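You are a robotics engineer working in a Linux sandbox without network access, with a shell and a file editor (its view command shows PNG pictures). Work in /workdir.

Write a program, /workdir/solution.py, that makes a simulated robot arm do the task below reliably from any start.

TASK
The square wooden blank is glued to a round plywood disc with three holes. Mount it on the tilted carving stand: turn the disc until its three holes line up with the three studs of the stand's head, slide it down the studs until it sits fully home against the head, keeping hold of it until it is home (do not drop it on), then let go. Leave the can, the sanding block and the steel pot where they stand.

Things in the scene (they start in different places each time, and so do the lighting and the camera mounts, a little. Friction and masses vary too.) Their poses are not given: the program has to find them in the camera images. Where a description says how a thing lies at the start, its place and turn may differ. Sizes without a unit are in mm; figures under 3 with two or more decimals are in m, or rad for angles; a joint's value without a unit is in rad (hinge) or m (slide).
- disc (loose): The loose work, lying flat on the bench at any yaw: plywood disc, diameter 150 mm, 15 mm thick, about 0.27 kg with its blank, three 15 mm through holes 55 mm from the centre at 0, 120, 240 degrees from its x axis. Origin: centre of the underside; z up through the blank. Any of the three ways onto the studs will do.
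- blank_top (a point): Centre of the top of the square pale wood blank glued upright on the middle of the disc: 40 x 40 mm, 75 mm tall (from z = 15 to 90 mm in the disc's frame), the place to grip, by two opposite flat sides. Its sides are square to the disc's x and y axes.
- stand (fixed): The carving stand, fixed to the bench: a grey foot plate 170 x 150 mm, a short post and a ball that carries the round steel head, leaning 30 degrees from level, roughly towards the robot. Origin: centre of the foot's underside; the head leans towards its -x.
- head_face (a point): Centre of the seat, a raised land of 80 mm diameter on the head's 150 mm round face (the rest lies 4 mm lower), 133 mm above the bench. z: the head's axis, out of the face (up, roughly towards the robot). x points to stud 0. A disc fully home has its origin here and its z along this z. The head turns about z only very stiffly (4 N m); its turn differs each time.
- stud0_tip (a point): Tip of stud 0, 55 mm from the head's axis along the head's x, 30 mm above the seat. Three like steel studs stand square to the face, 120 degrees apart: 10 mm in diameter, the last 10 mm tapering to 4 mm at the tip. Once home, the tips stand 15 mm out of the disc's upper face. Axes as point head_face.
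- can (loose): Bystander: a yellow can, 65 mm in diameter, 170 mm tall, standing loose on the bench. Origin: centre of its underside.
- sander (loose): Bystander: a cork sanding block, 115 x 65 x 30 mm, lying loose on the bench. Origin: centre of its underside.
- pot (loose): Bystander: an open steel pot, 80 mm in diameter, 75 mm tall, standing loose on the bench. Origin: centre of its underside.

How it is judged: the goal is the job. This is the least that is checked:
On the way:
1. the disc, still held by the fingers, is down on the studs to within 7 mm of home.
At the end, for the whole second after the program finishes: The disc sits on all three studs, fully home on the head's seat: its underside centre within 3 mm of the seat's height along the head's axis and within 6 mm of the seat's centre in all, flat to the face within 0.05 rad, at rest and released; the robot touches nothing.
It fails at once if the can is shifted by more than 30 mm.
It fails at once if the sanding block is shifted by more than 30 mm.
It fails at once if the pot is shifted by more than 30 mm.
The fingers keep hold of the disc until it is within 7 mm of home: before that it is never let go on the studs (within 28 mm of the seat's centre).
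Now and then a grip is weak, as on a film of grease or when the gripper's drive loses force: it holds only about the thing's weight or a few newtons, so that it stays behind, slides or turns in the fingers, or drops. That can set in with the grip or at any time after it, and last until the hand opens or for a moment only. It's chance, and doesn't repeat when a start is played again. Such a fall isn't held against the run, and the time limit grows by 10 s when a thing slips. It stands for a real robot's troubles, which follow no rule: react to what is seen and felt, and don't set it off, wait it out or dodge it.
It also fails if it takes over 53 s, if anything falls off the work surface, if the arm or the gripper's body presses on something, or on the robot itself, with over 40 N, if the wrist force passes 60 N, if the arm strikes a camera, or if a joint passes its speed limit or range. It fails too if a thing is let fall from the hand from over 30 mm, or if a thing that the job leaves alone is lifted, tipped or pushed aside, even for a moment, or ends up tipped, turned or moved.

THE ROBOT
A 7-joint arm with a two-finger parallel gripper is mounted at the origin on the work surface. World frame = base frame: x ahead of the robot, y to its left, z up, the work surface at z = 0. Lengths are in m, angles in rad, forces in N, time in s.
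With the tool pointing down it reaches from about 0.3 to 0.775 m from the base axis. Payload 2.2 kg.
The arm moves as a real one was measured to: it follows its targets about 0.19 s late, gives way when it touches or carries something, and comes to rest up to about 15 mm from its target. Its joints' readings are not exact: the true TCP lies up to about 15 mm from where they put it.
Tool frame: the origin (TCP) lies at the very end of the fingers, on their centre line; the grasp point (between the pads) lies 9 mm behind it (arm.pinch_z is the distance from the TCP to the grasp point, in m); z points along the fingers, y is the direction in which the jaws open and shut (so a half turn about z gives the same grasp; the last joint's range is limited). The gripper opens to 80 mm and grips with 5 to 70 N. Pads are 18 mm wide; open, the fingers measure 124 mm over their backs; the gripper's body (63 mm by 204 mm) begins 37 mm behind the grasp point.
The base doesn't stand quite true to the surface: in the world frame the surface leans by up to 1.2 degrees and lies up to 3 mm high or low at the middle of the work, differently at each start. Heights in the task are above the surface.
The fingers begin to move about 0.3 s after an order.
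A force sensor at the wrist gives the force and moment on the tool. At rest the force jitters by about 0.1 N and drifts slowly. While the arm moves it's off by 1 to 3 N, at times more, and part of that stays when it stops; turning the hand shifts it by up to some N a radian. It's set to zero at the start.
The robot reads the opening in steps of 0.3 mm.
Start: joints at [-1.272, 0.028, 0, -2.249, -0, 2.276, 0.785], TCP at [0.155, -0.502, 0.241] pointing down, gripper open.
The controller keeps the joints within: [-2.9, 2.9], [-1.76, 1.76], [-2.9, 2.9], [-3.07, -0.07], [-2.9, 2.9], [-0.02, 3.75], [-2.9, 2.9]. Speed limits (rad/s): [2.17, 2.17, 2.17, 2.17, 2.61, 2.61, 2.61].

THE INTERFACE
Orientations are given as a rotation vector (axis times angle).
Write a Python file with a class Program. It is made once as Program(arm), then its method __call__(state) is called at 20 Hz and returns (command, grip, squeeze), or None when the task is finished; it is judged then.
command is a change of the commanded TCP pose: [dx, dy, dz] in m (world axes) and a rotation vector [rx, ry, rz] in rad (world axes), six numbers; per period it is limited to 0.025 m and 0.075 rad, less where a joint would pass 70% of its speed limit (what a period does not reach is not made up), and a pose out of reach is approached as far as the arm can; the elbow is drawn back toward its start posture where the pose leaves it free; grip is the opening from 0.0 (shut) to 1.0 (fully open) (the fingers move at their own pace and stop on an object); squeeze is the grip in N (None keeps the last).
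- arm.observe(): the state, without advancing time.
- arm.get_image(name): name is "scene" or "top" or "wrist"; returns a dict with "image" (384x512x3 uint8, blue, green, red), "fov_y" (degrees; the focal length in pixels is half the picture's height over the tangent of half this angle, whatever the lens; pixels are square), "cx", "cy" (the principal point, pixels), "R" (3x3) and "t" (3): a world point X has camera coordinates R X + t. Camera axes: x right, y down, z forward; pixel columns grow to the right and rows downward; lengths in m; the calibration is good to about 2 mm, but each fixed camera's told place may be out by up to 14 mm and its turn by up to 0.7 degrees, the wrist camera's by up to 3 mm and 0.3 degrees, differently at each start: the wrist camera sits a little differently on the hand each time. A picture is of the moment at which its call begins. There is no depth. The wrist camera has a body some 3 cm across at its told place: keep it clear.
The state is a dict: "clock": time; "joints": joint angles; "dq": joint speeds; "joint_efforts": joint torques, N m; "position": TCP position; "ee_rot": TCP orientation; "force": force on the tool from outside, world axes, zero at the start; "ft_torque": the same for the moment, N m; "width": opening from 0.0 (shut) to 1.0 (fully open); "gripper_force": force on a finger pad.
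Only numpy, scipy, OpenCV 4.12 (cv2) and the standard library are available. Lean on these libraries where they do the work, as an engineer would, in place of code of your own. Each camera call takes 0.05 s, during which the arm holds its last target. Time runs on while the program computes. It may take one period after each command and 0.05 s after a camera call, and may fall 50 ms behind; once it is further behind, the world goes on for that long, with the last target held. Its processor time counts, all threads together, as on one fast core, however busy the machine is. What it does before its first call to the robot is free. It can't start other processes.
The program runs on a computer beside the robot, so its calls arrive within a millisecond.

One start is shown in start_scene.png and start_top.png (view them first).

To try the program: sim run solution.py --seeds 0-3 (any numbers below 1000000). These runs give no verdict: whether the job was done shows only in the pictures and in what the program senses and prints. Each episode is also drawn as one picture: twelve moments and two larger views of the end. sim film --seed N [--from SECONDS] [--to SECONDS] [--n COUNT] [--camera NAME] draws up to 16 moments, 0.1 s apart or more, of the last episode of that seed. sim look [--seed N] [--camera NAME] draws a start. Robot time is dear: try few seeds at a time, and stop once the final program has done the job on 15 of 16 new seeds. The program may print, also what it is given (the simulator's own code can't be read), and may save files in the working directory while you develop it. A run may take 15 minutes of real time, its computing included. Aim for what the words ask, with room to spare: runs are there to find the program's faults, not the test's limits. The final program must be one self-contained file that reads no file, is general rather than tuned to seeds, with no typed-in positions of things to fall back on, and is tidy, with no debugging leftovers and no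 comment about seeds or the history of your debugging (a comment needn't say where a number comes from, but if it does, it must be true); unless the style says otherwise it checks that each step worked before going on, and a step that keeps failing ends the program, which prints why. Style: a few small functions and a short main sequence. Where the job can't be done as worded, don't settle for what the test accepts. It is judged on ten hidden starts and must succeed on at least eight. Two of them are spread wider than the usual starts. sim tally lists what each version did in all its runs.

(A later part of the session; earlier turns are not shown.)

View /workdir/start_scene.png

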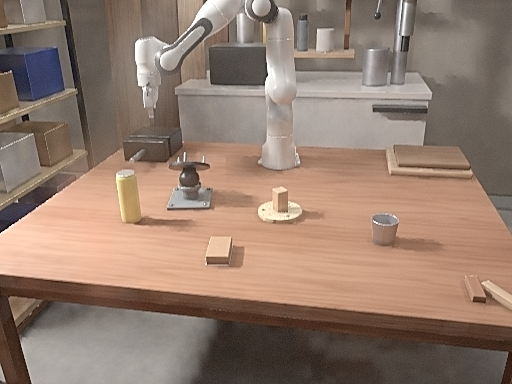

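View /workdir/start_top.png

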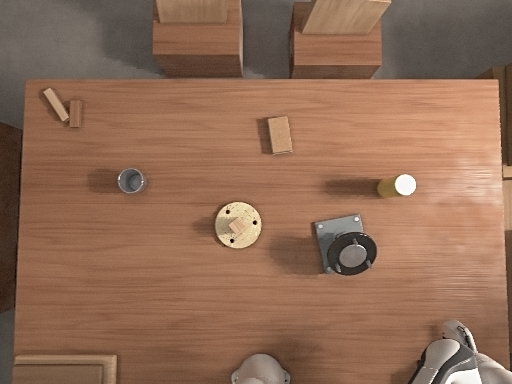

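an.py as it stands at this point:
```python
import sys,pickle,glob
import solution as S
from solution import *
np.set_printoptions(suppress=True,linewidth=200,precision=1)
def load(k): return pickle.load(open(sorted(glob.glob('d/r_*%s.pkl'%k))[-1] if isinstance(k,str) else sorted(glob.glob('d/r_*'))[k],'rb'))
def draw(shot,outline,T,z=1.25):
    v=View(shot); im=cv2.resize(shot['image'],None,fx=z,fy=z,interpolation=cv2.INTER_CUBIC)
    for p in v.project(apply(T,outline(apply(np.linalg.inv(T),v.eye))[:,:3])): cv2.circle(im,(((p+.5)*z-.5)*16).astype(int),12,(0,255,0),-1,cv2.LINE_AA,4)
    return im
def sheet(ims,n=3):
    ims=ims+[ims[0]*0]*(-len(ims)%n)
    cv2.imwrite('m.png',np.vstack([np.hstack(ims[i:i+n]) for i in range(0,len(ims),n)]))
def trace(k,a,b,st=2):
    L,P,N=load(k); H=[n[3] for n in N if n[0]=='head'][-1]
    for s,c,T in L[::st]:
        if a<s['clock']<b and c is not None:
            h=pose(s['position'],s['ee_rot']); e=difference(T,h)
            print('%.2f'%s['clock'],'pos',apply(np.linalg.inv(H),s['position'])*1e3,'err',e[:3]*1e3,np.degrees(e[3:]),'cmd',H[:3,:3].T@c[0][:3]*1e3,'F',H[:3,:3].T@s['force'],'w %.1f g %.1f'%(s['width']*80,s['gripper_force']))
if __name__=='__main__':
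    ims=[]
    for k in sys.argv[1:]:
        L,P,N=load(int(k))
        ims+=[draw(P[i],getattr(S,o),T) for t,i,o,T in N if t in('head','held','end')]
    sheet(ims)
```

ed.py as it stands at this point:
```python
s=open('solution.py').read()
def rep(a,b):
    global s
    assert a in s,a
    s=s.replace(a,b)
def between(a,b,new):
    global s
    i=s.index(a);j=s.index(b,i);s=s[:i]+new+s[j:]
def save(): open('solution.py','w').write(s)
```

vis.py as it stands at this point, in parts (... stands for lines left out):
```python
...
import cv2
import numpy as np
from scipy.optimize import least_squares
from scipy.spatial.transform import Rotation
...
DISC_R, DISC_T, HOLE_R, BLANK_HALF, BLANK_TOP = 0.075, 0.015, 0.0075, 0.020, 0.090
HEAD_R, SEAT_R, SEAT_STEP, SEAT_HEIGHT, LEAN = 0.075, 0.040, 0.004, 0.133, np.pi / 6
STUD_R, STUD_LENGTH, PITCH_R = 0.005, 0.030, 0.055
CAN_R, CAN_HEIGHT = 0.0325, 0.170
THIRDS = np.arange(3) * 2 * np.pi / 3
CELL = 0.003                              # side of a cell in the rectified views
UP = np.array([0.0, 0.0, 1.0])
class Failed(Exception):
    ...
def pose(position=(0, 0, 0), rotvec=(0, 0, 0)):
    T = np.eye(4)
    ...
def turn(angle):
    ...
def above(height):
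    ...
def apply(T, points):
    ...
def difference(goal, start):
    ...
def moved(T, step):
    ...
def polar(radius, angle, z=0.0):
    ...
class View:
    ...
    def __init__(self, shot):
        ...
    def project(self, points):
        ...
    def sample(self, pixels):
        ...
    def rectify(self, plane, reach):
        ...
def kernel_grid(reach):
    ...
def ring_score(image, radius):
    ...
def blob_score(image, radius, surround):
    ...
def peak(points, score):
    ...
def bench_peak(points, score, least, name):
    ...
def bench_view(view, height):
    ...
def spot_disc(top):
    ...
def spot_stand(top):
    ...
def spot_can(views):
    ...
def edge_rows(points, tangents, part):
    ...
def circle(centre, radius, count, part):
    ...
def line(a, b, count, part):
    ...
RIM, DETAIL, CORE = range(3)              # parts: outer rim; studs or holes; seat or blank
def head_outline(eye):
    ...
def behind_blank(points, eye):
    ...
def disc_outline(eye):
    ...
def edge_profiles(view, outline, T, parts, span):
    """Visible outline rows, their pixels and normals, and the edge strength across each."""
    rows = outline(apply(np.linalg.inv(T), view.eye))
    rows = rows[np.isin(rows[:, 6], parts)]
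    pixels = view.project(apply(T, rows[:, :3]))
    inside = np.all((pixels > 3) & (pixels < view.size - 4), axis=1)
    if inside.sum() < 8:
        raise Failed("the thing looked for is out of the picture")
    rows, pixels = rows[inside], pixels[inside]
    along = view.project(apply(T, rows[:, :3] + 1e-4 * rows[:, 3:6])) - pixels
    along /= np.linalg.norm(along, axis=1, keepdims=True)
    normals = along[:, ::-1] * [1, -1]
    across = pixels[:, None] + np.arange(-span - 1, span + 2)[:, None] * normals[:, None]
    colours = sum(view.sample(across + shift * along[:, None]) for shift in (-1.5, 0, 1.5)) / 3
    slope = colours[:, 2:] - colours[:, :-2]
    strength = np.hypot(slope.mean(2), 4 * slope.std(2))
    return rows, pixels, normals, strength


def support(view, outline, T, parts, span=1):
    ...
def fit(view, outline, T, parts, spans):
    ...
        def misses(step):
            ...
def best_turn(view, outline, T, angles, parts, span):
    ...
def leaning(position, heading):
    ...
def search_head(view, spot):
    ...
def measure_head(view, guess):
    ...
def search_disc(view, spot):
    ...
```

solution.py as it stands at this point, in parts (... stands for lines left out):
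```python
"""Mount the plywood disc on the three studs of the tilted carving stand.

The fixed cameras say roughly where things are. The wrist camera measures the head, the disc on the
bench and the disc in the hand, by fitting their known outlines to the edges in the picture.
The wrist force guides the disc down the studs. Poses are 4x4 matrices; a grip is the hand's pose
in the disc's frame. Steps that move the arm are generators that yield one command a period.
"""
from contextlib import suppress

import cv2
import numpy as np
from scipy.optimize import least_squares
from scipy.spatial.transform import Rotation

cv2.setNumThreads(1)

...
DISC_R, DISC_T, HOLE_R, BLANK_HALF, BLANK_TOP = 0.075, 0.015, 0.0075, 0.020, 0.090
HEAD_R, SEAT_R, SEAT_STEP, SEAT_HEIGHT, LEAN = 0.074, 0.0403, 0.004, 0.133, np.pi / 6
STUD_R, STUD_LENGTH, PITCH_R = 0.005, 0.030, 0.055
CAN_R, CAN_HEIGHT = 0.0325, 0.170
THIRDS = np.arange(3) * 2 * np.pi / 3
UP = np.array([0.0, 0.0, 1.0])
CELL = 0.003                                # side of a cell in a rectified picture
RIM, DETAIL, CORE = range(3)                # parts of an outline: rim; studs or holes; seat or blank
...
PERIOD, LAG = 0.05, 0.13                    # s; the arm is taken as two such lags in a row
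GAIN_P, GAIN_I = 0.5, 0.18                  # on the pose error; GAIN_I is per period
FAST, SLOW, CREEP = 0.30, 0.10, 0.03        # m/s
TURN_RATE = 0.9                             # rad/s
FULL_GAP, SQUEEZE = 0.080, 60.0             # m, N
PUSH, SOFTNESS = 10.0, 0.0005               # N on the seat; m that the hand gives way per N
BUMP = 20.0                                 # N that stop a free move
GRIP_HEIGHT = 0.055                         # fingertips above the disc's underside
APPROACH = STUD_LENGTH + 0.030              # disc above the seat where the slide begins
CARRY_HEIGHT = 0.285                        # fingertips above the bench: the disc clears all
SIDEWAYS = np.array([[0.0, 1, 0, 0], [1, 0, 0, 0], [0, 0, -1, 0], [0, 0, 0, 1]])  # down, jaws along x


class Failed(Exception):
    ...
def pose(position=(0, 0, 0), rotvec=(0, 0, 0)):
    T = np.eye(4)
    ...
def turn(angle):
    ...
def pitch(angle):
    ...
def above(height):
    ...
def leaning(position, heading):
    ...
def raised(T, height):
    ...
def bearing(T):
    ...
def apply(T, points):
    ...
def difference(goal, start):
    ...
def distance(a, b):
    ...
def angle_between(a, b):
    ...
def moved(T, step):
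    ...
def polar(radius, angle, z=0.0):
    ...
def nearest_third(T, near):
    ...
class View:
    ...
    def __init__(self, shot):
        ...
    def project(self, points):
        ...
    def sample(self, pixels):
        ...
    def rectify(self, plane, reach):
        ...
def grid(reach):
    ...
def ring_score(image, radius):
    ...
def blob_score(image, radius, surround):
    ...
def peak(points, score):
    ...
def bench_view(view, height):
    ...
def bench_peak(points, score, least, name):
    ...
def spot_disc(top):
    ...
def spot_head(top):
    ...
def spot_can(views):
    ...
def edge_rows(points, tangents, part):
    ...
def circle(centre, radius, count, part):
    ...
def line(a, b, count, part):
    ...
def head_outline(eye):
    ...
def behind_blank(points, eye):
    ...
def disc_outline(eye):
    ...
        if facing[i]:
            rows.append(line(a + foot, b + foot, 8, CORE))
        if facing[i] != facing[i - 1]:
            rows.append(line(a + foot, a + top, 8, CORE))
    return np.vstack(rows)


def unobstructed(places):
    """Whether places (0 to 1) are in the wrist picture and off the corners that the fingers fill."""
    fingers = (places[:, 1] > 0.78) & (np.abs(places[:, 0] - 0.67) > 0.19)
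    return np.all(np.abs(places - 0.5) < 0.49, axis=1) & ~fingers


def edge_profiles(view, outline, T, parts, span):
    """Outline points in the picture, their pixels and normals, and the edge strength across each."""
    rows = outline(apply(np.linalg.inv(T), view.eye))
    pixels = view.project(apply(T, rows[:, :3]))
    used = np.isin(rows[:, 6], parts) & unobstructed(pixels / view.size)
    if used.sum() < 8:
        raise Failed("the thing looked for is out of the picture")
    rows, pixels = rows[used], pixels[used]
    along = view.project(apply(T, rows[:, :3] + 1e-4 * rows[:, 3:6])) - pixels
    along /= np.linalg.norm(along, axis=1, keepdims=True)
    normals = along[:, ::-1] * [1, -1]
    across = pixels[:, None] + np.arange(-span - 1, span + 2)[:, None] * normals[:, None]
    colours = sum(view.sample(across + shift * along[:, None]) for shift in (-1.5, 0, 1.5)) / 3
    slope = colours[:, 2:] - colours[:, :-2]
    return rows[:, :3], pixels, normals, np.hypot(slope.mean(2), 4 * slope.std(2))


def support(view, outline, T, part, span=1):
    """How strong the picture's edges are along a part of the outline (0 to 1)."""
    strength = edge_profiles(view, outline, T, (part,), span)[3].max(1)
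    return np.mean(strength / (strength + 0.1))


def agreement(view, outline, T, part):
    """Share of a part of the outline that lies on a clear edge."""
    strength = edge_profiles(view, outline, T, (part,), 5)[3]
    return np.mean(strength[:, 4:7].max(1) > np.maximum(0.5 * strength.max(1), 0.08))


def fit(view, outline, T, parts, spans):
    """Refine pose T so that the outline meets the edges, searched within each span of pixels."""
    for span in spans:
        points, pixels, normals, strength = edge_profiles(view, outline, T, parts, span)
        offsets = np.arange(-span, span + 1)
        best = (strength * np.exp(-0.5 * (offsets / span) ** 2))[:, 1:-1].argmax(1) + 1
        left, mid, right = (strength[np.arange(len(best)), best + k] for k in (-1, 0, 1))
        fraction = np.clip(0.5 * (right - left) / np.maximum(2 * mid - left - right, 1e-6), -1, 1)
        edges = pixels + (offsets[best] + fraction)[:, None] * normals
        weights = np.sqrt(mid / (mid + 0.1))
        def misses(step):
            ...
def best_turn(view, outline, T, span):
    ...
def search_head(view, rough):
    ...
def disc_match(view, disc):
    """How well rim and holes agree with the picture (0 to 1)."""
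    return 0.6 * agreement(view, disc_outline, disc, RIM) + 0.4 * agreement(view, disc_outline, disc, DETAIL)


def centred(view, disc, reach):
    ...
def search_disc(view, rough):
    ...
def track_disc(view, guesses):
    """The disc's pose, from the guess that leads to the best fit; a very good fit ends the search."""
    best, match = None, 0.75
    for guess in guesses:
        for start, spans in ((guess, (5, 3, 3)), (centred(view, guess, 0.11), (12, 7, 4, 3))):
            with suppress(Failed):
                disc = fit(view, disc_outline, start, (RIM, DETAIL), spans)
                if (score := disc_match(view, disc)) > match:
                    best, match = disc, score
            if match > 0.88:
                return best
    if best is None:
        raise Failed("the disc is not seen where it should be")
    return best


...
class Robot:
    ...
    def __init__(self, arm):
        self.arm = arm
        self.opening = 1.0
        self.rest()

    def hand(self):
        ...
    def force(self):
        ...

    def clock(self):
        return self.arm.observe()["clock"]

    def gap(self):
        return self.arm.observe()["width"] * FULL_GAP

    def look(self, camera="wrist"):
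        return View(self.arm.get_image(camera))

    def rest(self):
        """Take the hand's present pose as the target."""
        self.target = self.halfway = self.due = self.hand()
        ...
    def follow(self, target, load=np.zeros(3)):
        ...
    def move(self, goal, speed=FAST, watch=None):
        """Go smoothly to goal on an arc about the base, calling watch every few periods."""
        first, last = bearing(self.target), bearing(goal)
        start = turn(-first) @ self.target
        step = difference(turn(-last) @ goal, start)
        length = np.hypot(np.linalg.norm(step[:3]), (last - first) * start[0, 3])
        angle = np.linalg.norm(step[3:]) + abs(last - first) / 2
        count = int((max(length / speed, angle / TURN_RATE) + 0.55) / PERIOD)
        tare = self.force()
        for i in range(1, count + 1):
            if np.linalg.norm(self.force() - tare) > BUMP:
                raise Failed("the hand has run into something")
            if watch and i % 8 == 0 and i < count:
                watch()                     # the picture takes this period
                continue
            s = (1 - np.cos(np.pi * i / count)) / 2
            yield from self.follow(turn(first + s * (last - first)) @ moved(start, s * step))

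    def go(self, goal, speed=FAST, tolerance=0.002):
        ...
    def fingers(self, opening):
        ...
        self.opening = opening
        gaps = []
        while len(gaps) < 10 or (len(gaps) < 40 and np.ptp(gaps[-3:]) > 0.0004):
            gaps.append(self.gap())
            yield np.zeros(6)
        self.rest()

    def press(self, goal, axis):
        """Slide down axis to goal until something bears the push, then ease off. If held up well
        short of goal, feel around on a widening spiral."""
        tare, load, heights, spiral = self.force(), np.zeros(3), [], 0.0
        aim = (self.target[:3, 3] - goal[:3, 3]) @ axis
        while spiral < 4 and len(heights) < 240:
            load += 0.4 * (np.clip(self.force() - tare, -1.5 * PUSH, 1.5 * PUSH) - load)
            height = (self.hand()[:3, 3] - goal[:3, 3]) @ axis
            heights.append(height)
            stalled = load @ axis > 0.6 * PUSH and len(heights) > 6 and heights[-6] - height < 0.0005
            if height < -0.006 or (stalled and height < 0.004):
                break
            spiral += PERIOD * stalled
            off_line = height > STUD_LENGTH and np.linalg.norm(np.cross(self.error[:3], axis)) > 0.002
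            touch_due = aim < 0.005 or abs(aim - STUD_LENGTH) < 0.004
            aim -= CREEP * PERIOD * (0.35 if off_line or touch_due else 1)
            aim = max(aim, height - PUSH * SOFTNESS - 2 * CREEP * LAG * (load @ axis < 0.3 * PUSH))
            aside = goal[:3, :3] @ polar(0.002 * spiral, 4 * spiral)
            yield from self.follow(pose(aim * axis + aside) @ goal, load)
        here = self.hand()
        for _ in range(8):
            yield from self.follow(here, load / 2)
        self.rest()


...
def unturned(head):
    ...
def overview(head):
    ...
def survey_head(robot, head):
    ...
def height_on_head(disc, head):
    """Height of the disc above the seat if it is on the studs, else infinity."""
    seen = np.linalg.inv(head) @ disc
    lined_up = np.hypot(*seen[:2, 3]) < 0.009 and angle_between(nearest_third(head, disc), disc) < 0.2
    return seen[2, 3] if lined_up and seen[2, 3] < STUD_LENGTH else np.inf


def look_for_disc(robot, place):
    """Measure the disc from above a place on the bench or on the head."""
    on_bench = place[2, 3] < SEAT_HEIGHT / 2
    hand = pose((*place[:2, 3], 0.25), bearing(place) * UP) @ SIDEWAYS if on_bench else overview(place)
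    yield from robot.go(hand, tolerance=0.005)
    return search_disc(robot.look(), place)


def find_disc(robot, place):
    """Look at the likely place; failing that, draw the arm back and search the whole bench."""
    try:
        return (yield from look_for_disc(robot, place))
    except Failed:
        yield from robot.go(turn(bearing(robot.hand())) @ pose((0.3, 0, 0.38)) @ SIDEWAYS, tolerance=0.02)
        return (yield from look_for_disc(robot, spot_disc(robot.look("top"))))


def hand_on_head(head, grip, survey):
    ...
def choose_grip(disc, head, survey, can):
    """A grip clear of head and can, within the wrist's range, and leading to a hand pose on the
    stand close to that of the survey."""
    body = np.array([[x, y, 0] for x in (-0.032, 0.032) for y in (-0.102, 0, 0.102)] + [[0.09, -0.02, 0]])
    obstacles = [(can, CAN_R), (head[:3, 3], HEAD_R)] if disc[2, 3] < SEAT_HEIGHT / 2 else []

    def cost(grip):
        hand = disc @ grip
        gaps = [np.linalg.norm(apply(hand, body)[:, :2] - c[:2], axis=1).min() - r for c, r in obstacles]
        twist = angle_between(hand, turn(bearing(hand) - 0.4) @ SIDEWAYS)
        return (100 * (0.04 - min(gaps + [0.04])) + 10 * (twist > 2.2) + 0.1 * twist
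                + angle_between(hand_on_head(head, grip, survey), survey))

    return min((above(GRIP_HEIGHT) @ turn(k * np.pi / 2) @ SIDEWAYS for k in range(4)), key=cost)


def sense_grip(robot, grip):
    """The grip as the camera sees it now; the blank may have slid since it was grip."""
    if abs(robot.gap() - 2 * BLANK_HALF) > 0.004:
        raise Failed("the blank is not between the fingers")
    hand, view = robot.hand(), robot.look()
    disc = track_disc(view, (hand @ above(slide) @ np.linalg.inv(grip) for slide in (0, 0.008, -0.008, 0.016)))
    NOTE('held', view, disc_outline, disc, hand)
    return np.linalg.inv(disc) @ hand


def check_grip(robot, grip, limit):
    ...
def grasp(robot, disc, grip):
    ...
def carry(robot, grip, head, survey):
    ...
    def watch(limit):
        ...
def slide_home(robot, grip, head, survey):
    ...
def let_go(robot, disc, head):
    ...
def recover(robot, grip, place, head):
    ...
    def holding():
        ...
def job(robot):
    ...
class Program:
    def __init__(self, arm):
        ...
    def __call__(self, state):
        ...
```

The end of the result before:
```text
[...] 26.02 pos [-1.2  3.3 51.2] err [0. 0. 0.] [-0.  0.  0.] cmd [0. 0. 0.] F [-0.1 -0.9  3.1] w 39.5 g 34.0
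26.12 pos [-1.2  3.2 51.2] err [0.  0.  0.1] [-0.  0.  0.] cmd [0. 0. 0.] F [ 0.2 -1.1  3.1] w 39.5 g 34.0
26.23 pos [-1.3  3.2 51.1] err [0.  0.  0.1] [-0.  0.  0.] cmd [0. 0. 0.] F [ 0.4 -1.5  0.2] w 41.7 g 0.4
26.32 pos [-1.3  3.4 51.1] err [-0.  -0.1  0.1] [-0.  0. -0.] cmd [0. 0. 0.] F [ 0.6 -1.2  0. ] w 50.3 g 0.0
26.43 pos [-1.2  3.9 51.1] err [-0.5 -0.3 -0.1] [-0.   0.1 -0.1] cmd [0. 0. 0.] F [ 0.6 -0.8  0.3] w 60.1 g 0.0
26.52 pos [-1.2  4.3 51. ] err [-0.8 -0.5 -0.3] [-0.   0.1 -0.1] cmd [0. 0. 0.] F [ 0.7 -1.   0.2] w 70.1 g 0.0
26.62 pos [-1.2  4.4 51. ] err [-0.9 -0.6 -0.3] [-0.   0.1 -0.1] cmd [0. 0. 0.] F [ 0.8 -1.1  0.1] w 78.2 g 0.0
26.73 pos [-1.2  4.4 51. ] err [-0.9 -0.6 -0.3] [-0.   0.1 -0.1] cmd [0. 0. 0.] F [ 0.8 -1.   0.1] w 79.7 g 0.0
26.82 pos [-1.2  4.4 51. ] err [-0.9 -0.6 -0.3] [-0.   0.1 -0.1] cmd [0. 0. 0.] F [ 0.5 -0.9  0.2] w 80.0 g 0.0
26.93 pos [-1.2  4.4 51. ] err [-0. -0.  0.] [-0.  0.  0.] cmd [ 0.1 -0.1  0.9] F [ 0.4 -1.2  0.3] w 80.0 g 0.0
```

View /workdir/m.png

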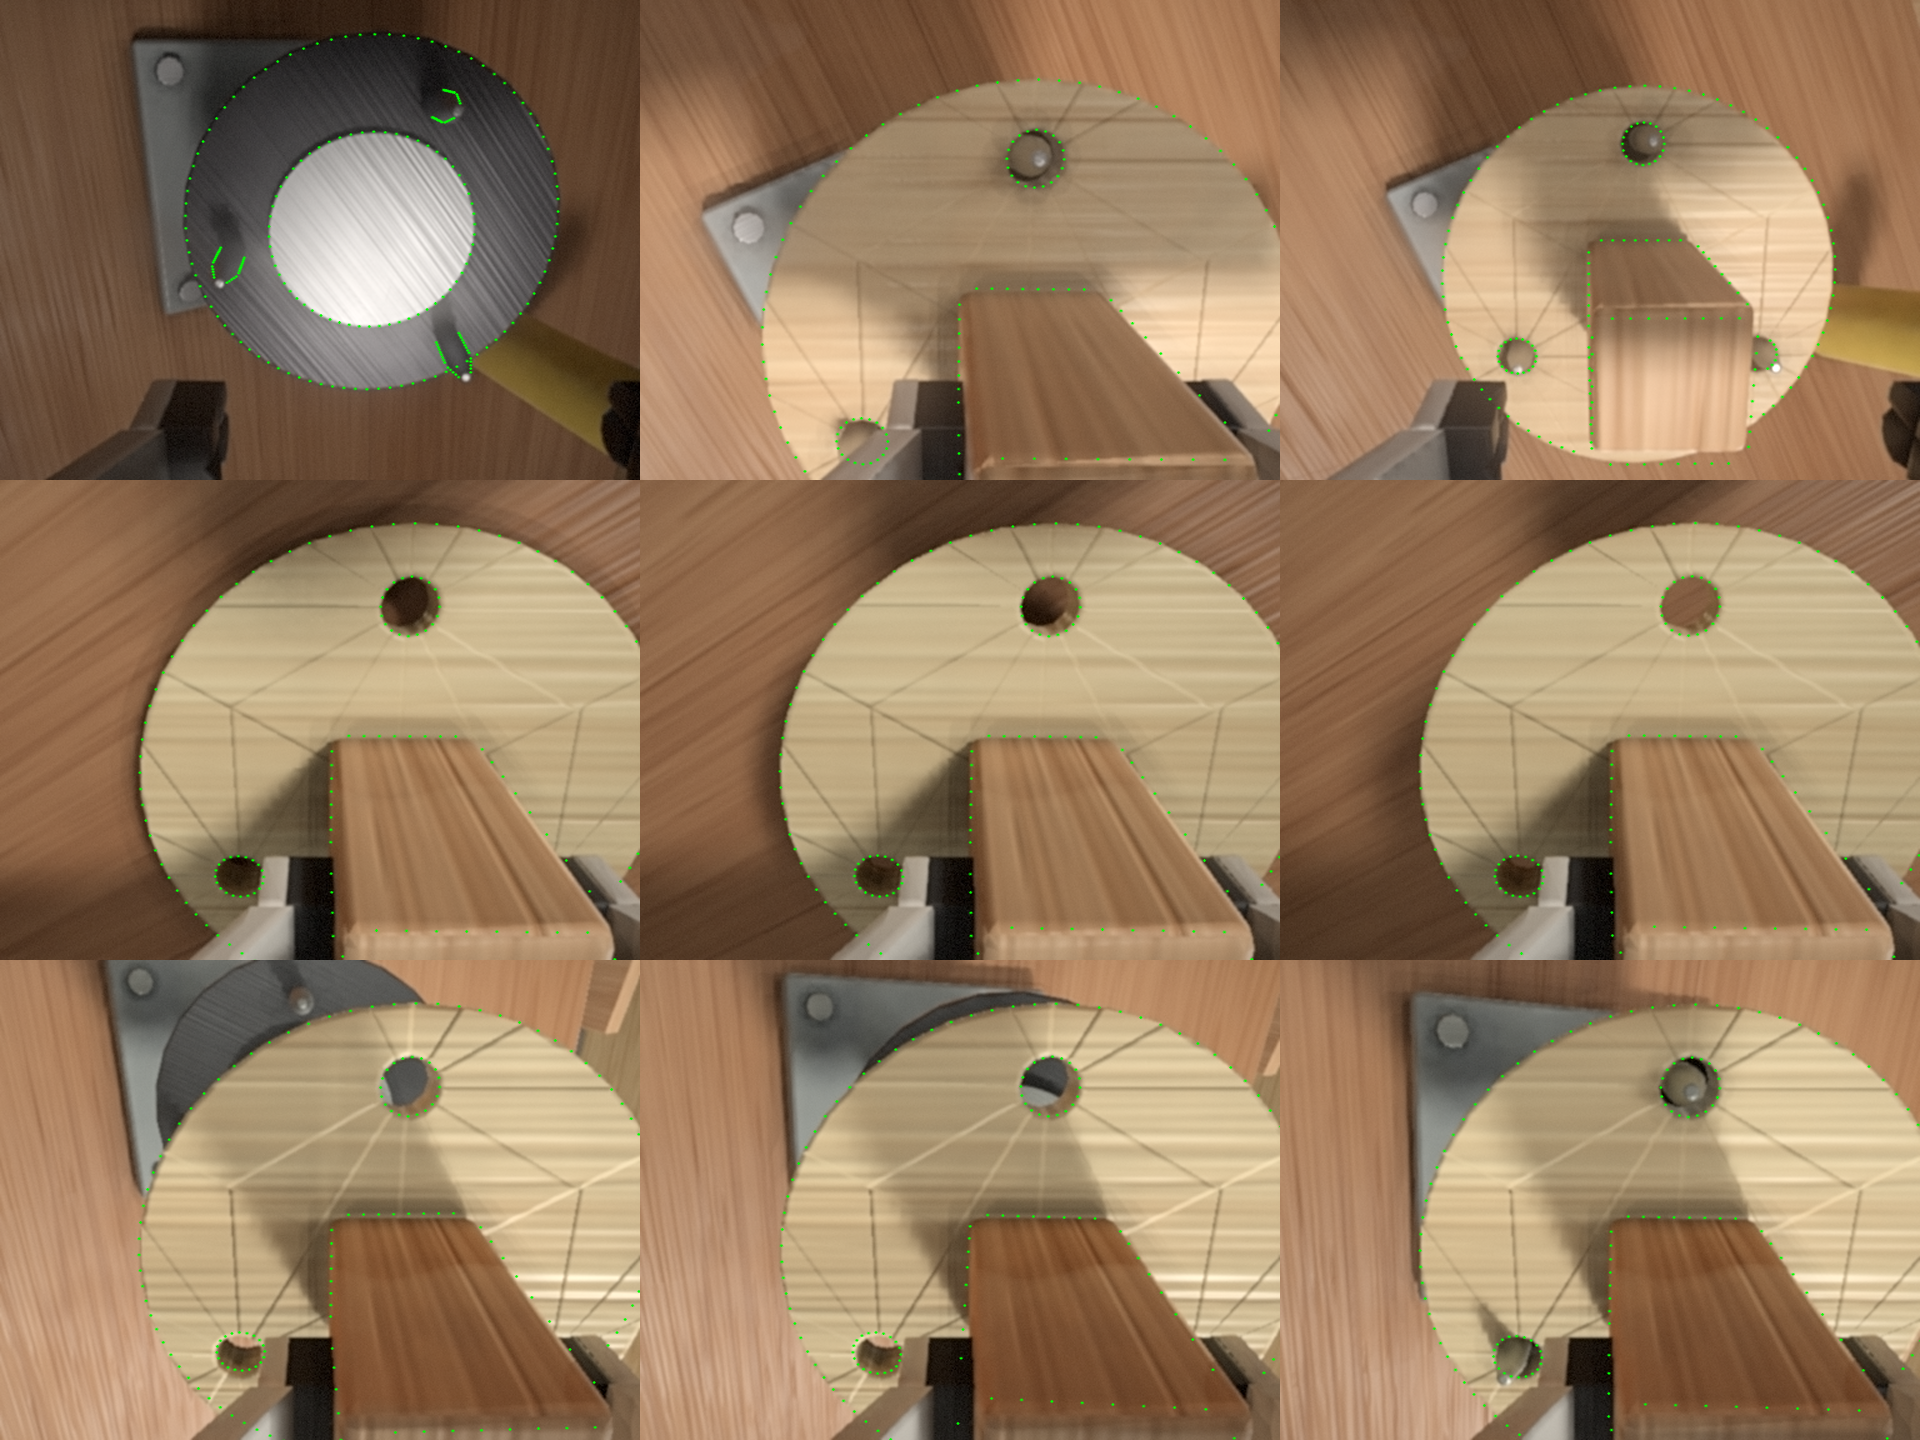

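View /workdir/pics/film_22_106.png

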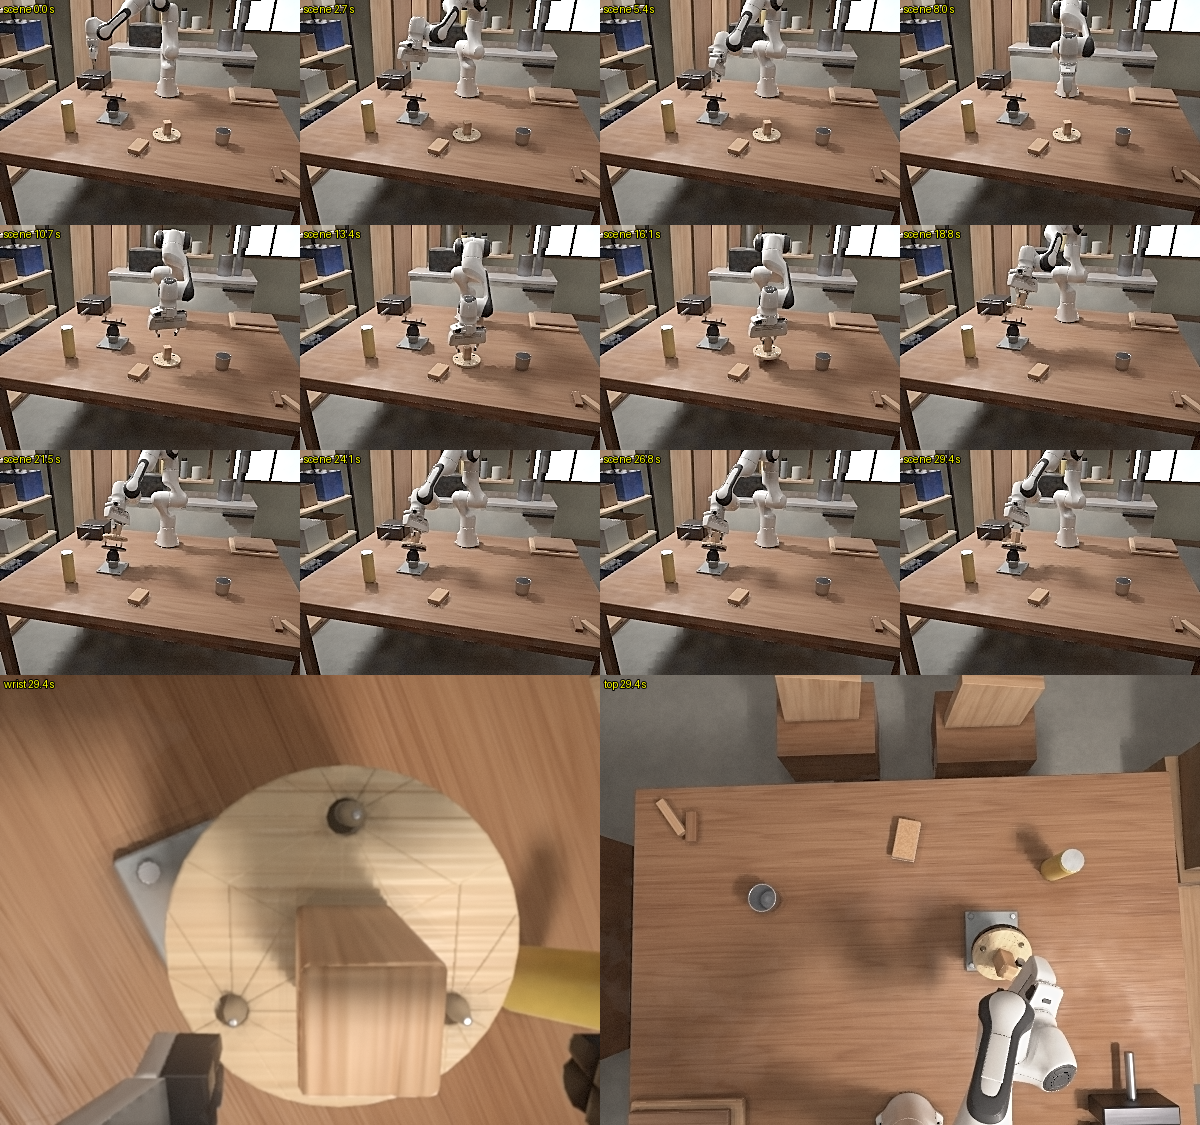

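```bash
cd /workdir; cat > t6.py <<'E'
from an import *
import time
S.NOTE=lambda *a: None
np.set_printoptions(precision=2)
runs=[pickle.load(open(f,'rb')) for f in sorted(glob.glob('d/r_*'))[2:] if '28.075' not in f and '26.317' not in f]
un=S.unobstructed
def nomask(p): return np.all(np.abs(p-.5)<.49,axis=1)
V=[[(View(P[i]),pose(P[i]['st']['position'],P[i]['st']['ee_rot']),T) for t,i,o,T in N if t=='held'][:-1] for L,P,N in runs]
Eend=[(View(P[N[-1][1]]),N[-1][3],N[0][3]) for L,P,N in runs]
for name,mask,parts,spans in [('base',un,(0,1),(5,3,3)),('nomask',nomask,(0,1),(5,3,3)),('core',un,(0,1,2),(5,3,3)),('both',nomask,(0,1,2),(5,3,3)),('both+',nomask,(0,1,2),(9,6,4,3)),('nomask+',nomask,(0,1),(9,6,4,3))]:
    S.unobstructed=mask; rng=np.random.default_rng(0); dev=[];mean=[];e=[]
    for run in V:
        ref=np.linalg.inv(run[1][1])@run[1][2]; X=[]
        for v,h,T in run:
            G=moved(h@ref,rng.normal(0,1,6)*[.0015,.0015,.0015,.015,.015,.005]); X.append(difference(np.linalg.inv(h)@fit(v,disc_outline,G,parts,spans),ref))
        X=np.array(X); dev.append(X-np.median(X,0))
    for v,T,H in Eend:
        for k in range(5):
            F=np.linalg.inv(H)@fit(v,disc_outline,moved(T,rng.normal(0,1,6)*[.0015,.0015,.0015,.015,.015,.005]),parts,spans); e.append([F[2,3]*1e3,np.degrees(np.arccos(F[2,2]))])
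    dev=np.abs(np.vstack(dev))*([1e3]*3+[57.3]*3)
    print(name,'p90',np.percentile(dev,90,0),'max',dev.max(0),'end mean',np.mean(e,0),'max',np.abs(e).max(0))
S.unobstructed=un
dm=S.disc_match
def spy(v,d):
    m=dm(v,d); c=v.sample(v.project(apply(d,polar(.065,np.linspace(0,6.28,40),DISC_T)))[None])[0]; print('%.2f %.2f'%(m,np.median(c[:,2]-c[:,0])),end=' | '); return m
S.disc_match=spy
for L,P,N in runs:
    try: search_disc(View(P[2]),N[0][3]); print('FALSE')
    except Failed: pass
print()
for v,T,H in Eend: spy(v,T)
E
python3 t6.py
```

```text
base p90 [0.93 0.99 2.35 1.69 2.1  0.92] max [ 4.22  2.92  5.75  4.43 11.54  3.12] end mean [0.26 0.6 ] max [3.2  2.48]
nomask p90 [0.65 0.61 1.56 1.04 1.25 0.71] max [3.95 2.4  3.93 2.89 4.79 2.35] end mean [0.25 0.63] max [2.92 4.38]
core p90 [0.72 0.61 1.71 1.19 2.44 0.54] max [4.41 2.96 5.5  2.94 4.16 2.08] end mean [0.12 0.99] max [1.85 4.12]
both p90 [0.45 0.44 1.1  1.02 1.59 0.61] max [4.17 3.15 5.01 2.28 2.59 1.43] end mean [0.08 0.98] max [0.72 3.27]
both+ p90 [0.36 0.33 0.56 0.55 1.13 0.27] max [4.04 0.85 3.07 3.53 3.99 2.34] end mean [0.18 0.79] max [0.76 1.37]
nomask+ p90 [0.24 0.31 0.53 0.43 0.56 0.22] max [0.53 1.66 3.07 3.82 5.18 1.07] end mean [0.17 0.52] max [0.49 0.94]
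0.20 0.51 | 0.12 0.38 | 0.26 0.51 | 
0.96 0.38 | 0.90 0.34 | 0.93 0.37 | 0.96 0.38 | 0.99 0.32 | 0.91 0.34 | 0.96 0.38 | 0.97 0.41 | 0.95 0.39 | 0.97 0.39 | 0.98 0.33 |
```

```bash
cd /workdir; python3 - <<'E'
from ed import *
between('def unobstructed','def edge_profiles','')
rep("unobstructed(pixels / view.size)","np.all((pixels > 3) & (pixels < view.size - 4), axis=1)")
between('def agreement','def fit(','''def agreement(view, outline, T, part):
    """Share of a part of the outline that lies on a clear edge, leaving out the lower corners of
    the wrist picture, which the fingers fill."""
    _, pixels, _, strength = edge_profiles(view, outline, T, (part,), 5)
    across, down = (pixels / view.size).T
    free = (down < 0.78) | (np.abs(across - 0.67) < 0.19)
    met = strength[:, 4:7].max(1) > np.maximum(0.5 * strength.max(1), 0.08)
    return np.sum(met & free) / max(np.sum(free), 1)


''')
rep("0.6 * agreement(view, disc_outline, disc, RIM) + 0.4 * agreement(view, disc_outline, disc, DETAIL)","np.sqrt(agreement(view, disc_outline, disc, RIM) * agreement(view, disc_outline, disc, DETAIL))")
between('        for start, spans in ((guess','    if best is None','''        for start, parts in product((guess, centred(view, guess, 0.11)), ((RIM, DETAIL), (RIM, DETAIL, CORE))):
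            with suppress(Failed):
                disc = fit(view, disc_outline, start, parts, (10, 6, 4, 3))
                if (score := disc_match(view, disc)) > match:
                    best, match = disc, score
            if match > 0.9:
                return best
''')
rep('from contextlib import suppress\n','from contextlib import suppress\nfrom itertools import product\n')
rep('''        self.opening = 1.0
        self.rest()
''','''        self.opening = 1.0
        self.grip = None                    # as last seen
        self.rest()
''')
rep('''    def look(self''','''    def holding(self):
        return self.opening == 0 and abs(self.gap() - 2 * BLANK_HALF) < 0.004

    def look(self''')
rep('''            if watch and i % 8 == 0 and i < count:
                watch()                     # the picture takes this period
                continue
''','''            if watch and i % 8 == 0:
                watch()
''')
rep('''    def press(self, goal, axis):
        """Slide down axis to goal until something bears the push, then ease off. If held up well
        short of goal, feel around on a widening spiral."""''','''    def press(self, goal, axis, slack):
        """Slide down axis to goal until something bears the push, then ease off. If held up more
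        than slack short of goal, feel around on a widening spiral."""''')
rep("while spiral < 4 and len(heights) < 240:","while self.holding() and spiral < 3.5 and len(heights) < 240:")
rep("stalled and height < 0.004","stalled and height < slack")
rep("GRIP_HEIGHT = 0.055 ","HOME = 0.004                                # most that a disc measured as home is above the seat\nGRIP_HEIGHT = 0.055 ")
between('def look_for_disc','def find_disc','''def on_bench(T):
    return T[2, 3] < SEAT_HEIGHT / 2


def look_for_disc(robot, place):
    """Measure the disc from above a place on the bench or on the head."""
    overhead = pose((*place[:2, 3], 0.25), bearing(place) * UP) @ SIDEWAYS
    yield from robot.go(overhead if on_bench(place) else overview(place), tolerance=0.005)
    return search_disc(robot.look(), place)


''')
rep("if disc[2, 3] < SEAT_HEIGHT / 2 else []","if on_bench(disc) else []")
between('def sense_grip','class Program','''def reach_for_disc(robot, place, head, survey, can):
    """Find the disc and bring the open fingers over the blank. Returns the disc and the grip planned."""
    disc = yield from find_disc(robot, place)
    plan = choose_grip(disc, head, survey, can)
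    yield from robot.move(disc @ above(0.12) @ plan)
    yield from robot.go(disc @ above(0.06) @ plan, tolerance=0.003)
    return track_disc(robot.look(), [disc]), plan


def see_held_disc(robot):
    """Measure the disc in the hand, where it may have slid, and note the grip."""
    if not robot.holding():
        raise Failed("the blank is not between the fingers")
    hand, view = robot.hand(), robot.look()
    slides = (0, 0.008, -0.008, 0.016)
    disc = track_disc(view, (hand @ above(slide) @ np.linalg.inv(robot.grip) for slide in slides))
    NOTE('held', view, disc_outline, disc, hand)
    robot.grip = np.linalg.inv(disc) @ hand
    return disc


def grasp(robot, disc, plan):
    """Come down round the blank, correct by sight and close. Returns the disc's pose."""
    robot.grip = plan
    yield from robot.go(disc @ plan, SLOW)
    disc = track_disc(robot.look(), [disc])
    if distance(disc @ plan, robot.hand()) > 0.003:
        yield from robot.go(disc @ plan, SLOW)
    yield from robot.fingers(0.0)
    return see_held_disc(robot)


def carry(robot, head, survey):
    """Lift the disc and line it up above the studs, watching the grip all the way. While the disc
    can still be put straight back, any weakness counts; after that a small slip is allowed for."""
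    taken = np.linalg.inv(robot.grip)

    def watch(limit=0.015):
        see_held_disc(robot)
        if distance(np.linalg.inv(robot.grip), taken) > limit:
            raise Failed("the disc is slipping in the fingers")

    def watch_closely():
        watch(0.005)
        if robot.arm.observe()["gripper_force"] < 0.75 * SQUEEZE:
            raise Failed("the grip has gone weak")

    def start():
        return hand_on_head(head @ above(APPROACH), robot.grip, survey)

    yield from robot.move(robot.hand() @ above(-STUD_LENGTH), SLOW, watch_closely)
    yield from robot.move(raised(robot.target, CARRY_HEIGHT), FAST, watch_closely)
    yield from robot.move(raised(start(), CARRY_HEIGHT), FAST, watch)
    watch()
    yield from robot.go(start(), SLOW, 0.004)
    watch(0.02)


def slide_home(robot, head, survey):
    """Press the disc down the studs until it is seen to be home. Returns its pose."""
    for _ in range(2):
        yield from robot.press(hand_on_head(head, robot.grip, survey), head[:3, 2], HOME)
        disc = see_held_disc(robot)
        NOTE(('home', (np.linalg.inv(head) @ disc)[:3, 3] * 1e3))
        height = height_on_head(disc, head)
        if height < HOME:
            return disc
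        if height > STUD_LENGTH - 0.005:
            yield from robot.go(hand_on_head(head @ above(STUD_LENGTH + 0.015), robot.grip, survey), SLOW)
            see_held_disc(robot)
    raise Failed("the disc did not go home on the studs")


def let_go(robot, disc, head):
    """Open, back away along the blank and see that the disc has stayed home."""
    yield from robot.fingers(1.0)
    yield from robot.go(disc @ above(0.055) @ robot.grip, SLOW, 0.005)
    view = robot.look()
    disc = track_disc(view, [disc])
    NOTE('end', view, disc_outline, disc)
    NOTE(('end', (np.linalg.inv(head) @ disc)[:3, 2:].T.ravel() * 1e3))
    if height_on_head(disc, head) > HOME or disc[:3, 2] @ head[:3, 2] < np.cos(0.05):
        raise Failed("the disc did not stay home")


def put_back(robot, place, head):
    """Set the disc down on its place on the bench if it is still held, and open the fingers."""
    goal = place @ robot.grip
    if robot.holding() and np.hypot(*difference(goal, robot.target)[:2]) > 0.03:
        if distance(robot.target, head) < GRIP_HEIGHT + APPROACH:
            yield from robot.move(robot.target @ above(-0.04), SLOW)
        yield from robot.move(raised(robot.target, CARRY_HEIGHT))
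        yield from robot.move(raised(goal, CARRY_HEIGHT))
    if robot.holding() and distance(robot.target, goal) > 0.04:
        yield from robot.go(above(0.025) @ goal, tolerance=0.006)
    if robot.holding():
        yield from robot.press(goal, UP, np.inf)
    yield from robot.fingers(1.0)


def reach_again(robot, place, plan, head, survey, can):
    """After a failed try, get the open fingers over the blank again. Returns as reach_for_disc."""
    hand = robot.hand()
    between_fingers = hand @ np.linalg.inv(robot.grip)
    likely = min((place, nearest_third(head, between_fingers)), key=lambda T: np.hypot(*difference(T, hand)[:2]))
    with suppress(Failed):
        disc = track_disc(robot.look(), [likely, between_fingers])
        offset = np.linalg.inv(disc @ plan) @ hand
        if np.hypot(*offset[:2, 3]) < 0.015 and angle_between(offset, np.eye(4)) < 0.25:
            return disc, plan
    yield from robot.move(hand @ above(-0.06))
    yield from robot.move(raised(robot.target, max(robot.target[2, 3], 0.22)))
    return (yield from reach_for_disc(robot, likely, head, survey, can))


def job(robot):
    top = robot.look("top")
    place, can = spot_disc(top), spot_can([top, robot.look("scene")])
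    head, survey = yield from survey_head(robot, spot_head(top))
    disc, plan = yield from reach_for_disc(robot, place, head, survey, can)
    for tries_left in reversed(range(4)):
        if on_bench(disc):
            place = disc
        try:
            disc = yield from grasp(robot, disc, plan)
            if height_on_head(disc, head) > STUD_LENGTH:
                yield from carry(robot, head, survey)
            disc = yield from slide_home(robot, head, survey)
            yield from let_go(robot, disc, head)
            print("The disc is home on the stand.")
            return
        except Failed as why:
            print(f"At {robot.clock():.1f} s {why}.")
        yield from put_back(robot, place, head)
        if tries_left:
            disc, plan = yield from reach_again(robot, place, plan, head, survey, can)
    raise Failed("four tries did not get the disc home")


''')
save()
E
cat > inj.py <<'E'

# development-only fault injection
import os
_Q=Program
class Program(_Q):
    def __init__(s,arm): super().__init__(arm); s.t0=None; s.n=0
    def __call__(s,st):
        c=super().__call__(st)
        if c is None: return c
        if s.t0 is None and st['gripper_force']>50: s.t0=st['clock']
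        if s.t0 is not None and c[1]==1: s.n=1
        if MODE=='weak' and s.t0 and s.n==0 and st['clock']>s.t0+1.2: return c[0],c[1],10.
        if MODE=='drop' and s.t0 and s.n==0 and s.t0+.25<st['clock']<s.t0+.9: return c[0],.6,c[2]
        return c
if MODE=='aim':
    _sv=survey_head
    def survey_head(r,h):
        h,s=yield from _sv(r,h); return h@pose((.005,.005,0)),s
if MODE=='lost':
    _lf=look_for_disc; _k=[]
    def look_for_disc(r,p):
        d=yield from _lf(r,p); _k.append(1)
        if len(_k)==1: raise Failed('x')
        return d
E
cat > inj.sh <<'E'
(cat solution.py wrap.py; echo "MODE='$1'"; cat inj.py) > dev.py; sim run dev.py --seeds $2
E
sh inj.sh weak 105; sh inj.sh drop 101; sh inj.sh aim 102
```

```text
seed 105: ran (38.31 s, 0.21 s of it while the program computed)
  peaks (forces smoothed over 0.04 s; joint_speed as a share of its limit): {'wrist_N': 6.74, 'joint_speed': 0.5}
  printed:
    6.31 head [557.8 170.8 141.2] [-28.7  -0.1  49.6] yaw -27.7 1.00 0.88 1.00
    6.31 vs far 6.4 1.1 None
    8.86 ['0.67', '0.40', '0.43'] None
    8.86 disc far [ 562.3 -264.3   10.6] [ 0.7  2.  57.3] yaw -30.4 1.00 1.00 0.97
    15.16 held [ 0.1  2.5 55.5] [  0.    0.2 -57.3] yaw -0.3 1.00 1.00 0.62
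    At 16.5 s the grip has gone weak.
    34.81 ('home', array([-0.2,  0.2,  0.4])) None
    37.01 end [555.8 171.3 140.5] [-28.6  -0.   49.6] yaw 94.9 0.99 0.91 0.83
    37.01 ('end', array([   0.9,    2.4, 1000. ,   -2.1,   -0.4,    0.4])) None
    The disc is home on the stand.
    log 36.958 min grip force while shut 10.0
seed 105 drawn, picture: /workdir/pics/film_23_105.png
1 run
seed 101: ran (43.1 s, 0.2 s of it while the program computed)
  peaks (forces smoothed over 0.04 s; joint_speed as a share of its limit): {'wrist_N': 5.62, 'joint_speed': 0.54}
  printed:
    5.70 head [ 549.2 -208.1  136.7] [-29.9  -0.8  48.9] yaw -32.2 0.99 0.94 1.00
    5.70 vs far 5.4 0.8 None
    8.15 ['0.29', '0.55', '0.29'] None
    8.15 disc far [626.4 119.    4.5] [-1.7  1.3 57.3] yaw 120.1 1.00 1.00 0.86
    13.50 held [ 2.4 -0.1 54.8] [ -0.1  -0.  -57.3] yaw -0.4 1.00 1.00 0.75
    At 14.3 s the blank is not between the fingers.
    17.45 held [ 1.5 -0.3 57.2] [ -0.3   0.1 -57.3] yaw -0.2 1.00 1.00 0.75
    At 17.9 s the grip has gone weak.
    24.15 held [ 0.  -0.4 55.5] [ -0.2   0.2 -57.3] yaw -0.1 1.00 1.00 0.83
    At 24.6 s the grip has gone weak.
    29.75 held [-0.  -0.  55.3] [ -0.2  -0.1 -57.3] yaw -0.2 1.00 1.00 0.80
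    39.55 ('home', array([ 0.6, -0.1,  0.5])) None
    41.80 end [ 547.7 -208.8  136. ] [-29.3  -0.2  49.2] yaw 91.5 0.91 0.89 0.55
    41.80 ('end', array([  5.5,  14.3, 999.9,  -1.1,  -1.4,   0.2])) None
    The disc is home on the stand.
    log 41.750 min grip force while shut 0.0
seed 101 drawn, picture: /workdir/pics/film_24_101.png
1 run
seed 102: ran (31.17 s, 0.22 s of it while the program computed)
  peaks (forces smoothed over 0.04 s; joint_speed as a share of its limit): {'wrist_N': 15.85, 'joint_speed': 0.47}
  printed:
    6.37 head [472.9 180.3 134.2] [-29.    3.   49.3] yaw -42.3 0.99 0.82 1.00
    6.37 vs far 6.7 1.0 None
    9.12 ['0.66', '0.37', '0.40'] None
    9.12 disc far [ 451.5 -296.    -1.2] [ 0.4  0.5 57.3] yaw 19.0 1.00 0.96 0.94
    14.32 held [ 1.3 -0.9 55.2] [  0.2   0.1 -57.3] yaw -0.6 1.00 1.00 0.75
    27.67 ('home', array([-4.3, -3.4,  0.8])) None
    29.87 end [472.2 180.8 134.1] [-29.7   3.3  48.9] yaw 82.2 0.99 0.94 0.72
    29.87 ('end', array([-15.2,  -3.6, 999.9,  -5.9,  -5. ,   0.3])) None
    The disc is home on the stand.
    log 29.817 min grip force while shut 59.9
seed 102 drawn, picture: /workdir/pics/film_25_102.png
1 run
```

```bash
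cd /workdir; python3 -c "
from an import *
L,P,N=load('41.750'); print(' '.join('%.2f:%.0f/%.1f/%.0f/%.1f'%(s['clock'],s['gripper_force'],s['width']*80,s['position'][2]*1e3,s['force'][2]) for s,c,T in L[::2] if 17<s['clock']<26))"; sh inj.sh lost 104
```

```text
17.05:0/59.3/60/0.1 17.15:0/49.5/60/0.3 17.25:8/39.7/60/1.4 17.35:60/39.5/60/-0.1 17.50:29/39.5/60/0.8 17.60:28/39.5/60/0.7 17.70:28/39.5/60/0.6 17.80:28/39.5/60/-0.6 17.95:28/39.5/62/-2.3 18.05:28/39.5/63/-1.7 18.15:28/39.5/63/-1.8 18.25:28/39.5/63/-1.9 18.35:28/39.5/63/-1.7 18.45:28/39.5/63/-1.8 18.55:28/39.5/62/-2.1 18.65:28/39.5/61/-2.1 18.75:28/39.5/60/-0.3 18.85:28/39.5/60/-0.7 18.95:28/39.5/60/-0.4 19.05:28/39.5/60/-0.2 19.15:28/39.5/60/0.6 19.25:28/39.5/60/1.4 19.35:28/39.5/60/2.0 19.45:28/39.5/60/2.4 19.55:28/39.5/60/2.2 19.65:28/39.5/60/2.4 19.75:28/39.5/60/2.5 19.85:28/39.5/59/2.5 19.95:28/39.5/58/2.7 20.05:28/39.5/57/2.5 20.15:28/39.5/56/2.4 20.25:28/39.5/55/2.5 20.35:28/39.5/54/2.4 20.45:28/39.5/53/1.9 20.55:28/39.5/53/1.5 20.65:28/39.5/53/1.4 20.75:28/39.5/53/1.3 20.85:28/39.5/53/1.4 20.95:28/39.5/53/1.2 21.05:0/41.7/53/0.2 21.15:0/50.3/52/0.3 21.25:0/60.1/52/0.2 21.35:0/70.1/52/0.1 21.45:0/78.2/52/0.1 21.55:0/79.7/52/0.2 21.65:0/80.0/52/0.1 21.80:0/80.0/52/0.2 21.90:0/80.0/52/0.4 22.00:0/80.0/52/0.1 22.10:0/80.0/52/0.3 22.20:0/80.0/52/0.2 22.30:0/80.0/52/0.0 22.40:0/80.0/53/0.2 22.50:0/80.0/55/0.4 22.60:0/80.0/56/0.0 22.70:0/80.0/58/0.4 22.80:0/80.0/58/0.4 22.90:0/80.0/58/0.3 23.00:0/80.0/57/0.2 23.10:0/80.0/57/-0.1 23.25:0/80.0/57/-0.3 23.35:0/80.0/58/-0.1 23.45:0/80.0/58/0.2 23.55:0/77.9/58/-0.1 23.65:0/69.1/58/-0.1 23.75:0/59.3/58/0.0 23.85:0/49.5/58/0.2 23.95:9/39.7/58/0.0 24.05:60/39.5/58/-0.1 24.20:8/39.7/58/-0.0 24.30:6/39.7/58/-0.2 24.40:6/39.7/59/-0.7 24.50:6/39.7/60/-0.8 24.65:6/39.7/65/-0.5 24.75:6/40.0/68/0.1 24.85:6/39.7/68/0.5 24.95:6/39.7/68/0.2 25.05:6/39.7/67/0.5 25.15:6/39.7/67/0.7 25.25:6/39.7/66/0.9 25.35:6/39.7/64/0.4 25.45:6/39.7/62/0.5 25.55:6/39.7/59/0.7 25.65:6/39.7/57/0.8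 25.75:6/39.7/56/0.3 25.85:6/39.7/55/0.6 25.95:6/39.7/55/0.7
seed 104: ran (32.47 s, 0.42 s of it while the program computed)
  peaks (forces smoothed over 0.04 s; joint_speed as a share of its limit): {'wrist_N': 5.59, 'joint_speed': 0.54}
  printed:
    6.46 head [622.9 268.3 141.2] [-28.4   6.6  49.3] yaw 28.8 0.98 0.77 1.00
    6.46 vs far 5.9 0.6 None
    9.46 ['0.37', '0.53', '0.36'] None
    9.46 disc far [ 429.8 -182.2    5.6] [ 0.2 -0.2 57.3] yaw 42.0 1.00 1.00 0.70
    12.31 ['0.37', '0.52', '0.33'] None
    12.31 disc far [ 429.4 -182.7    5.2] [ 0.9  0.5 57.3] yaw 42.0 1.00 1.00 0.67
    18.86 held [-2.  -1.2 55.1] [  0.2   0.2 -57.3] yaw -90.0 1.00 0.95 0.50
    28.93 ('home', array([0.8, 0.8, 0.6])) None
    31.18 end [621.1 270.2 140.1] [-28.9   7.3  48.9] yaw 141.5 0.99 0.97 0.47
    31.18 ('end', array([ -4.4,  16. , 999.9,  -1. ,   2.6,   0.1])) None
    The disc is home on the stand.
    log 31.125 min grip force while shut 59.9
seed 104 drawn, picture: /workdir/pics/film_26_104.png
1 run
```

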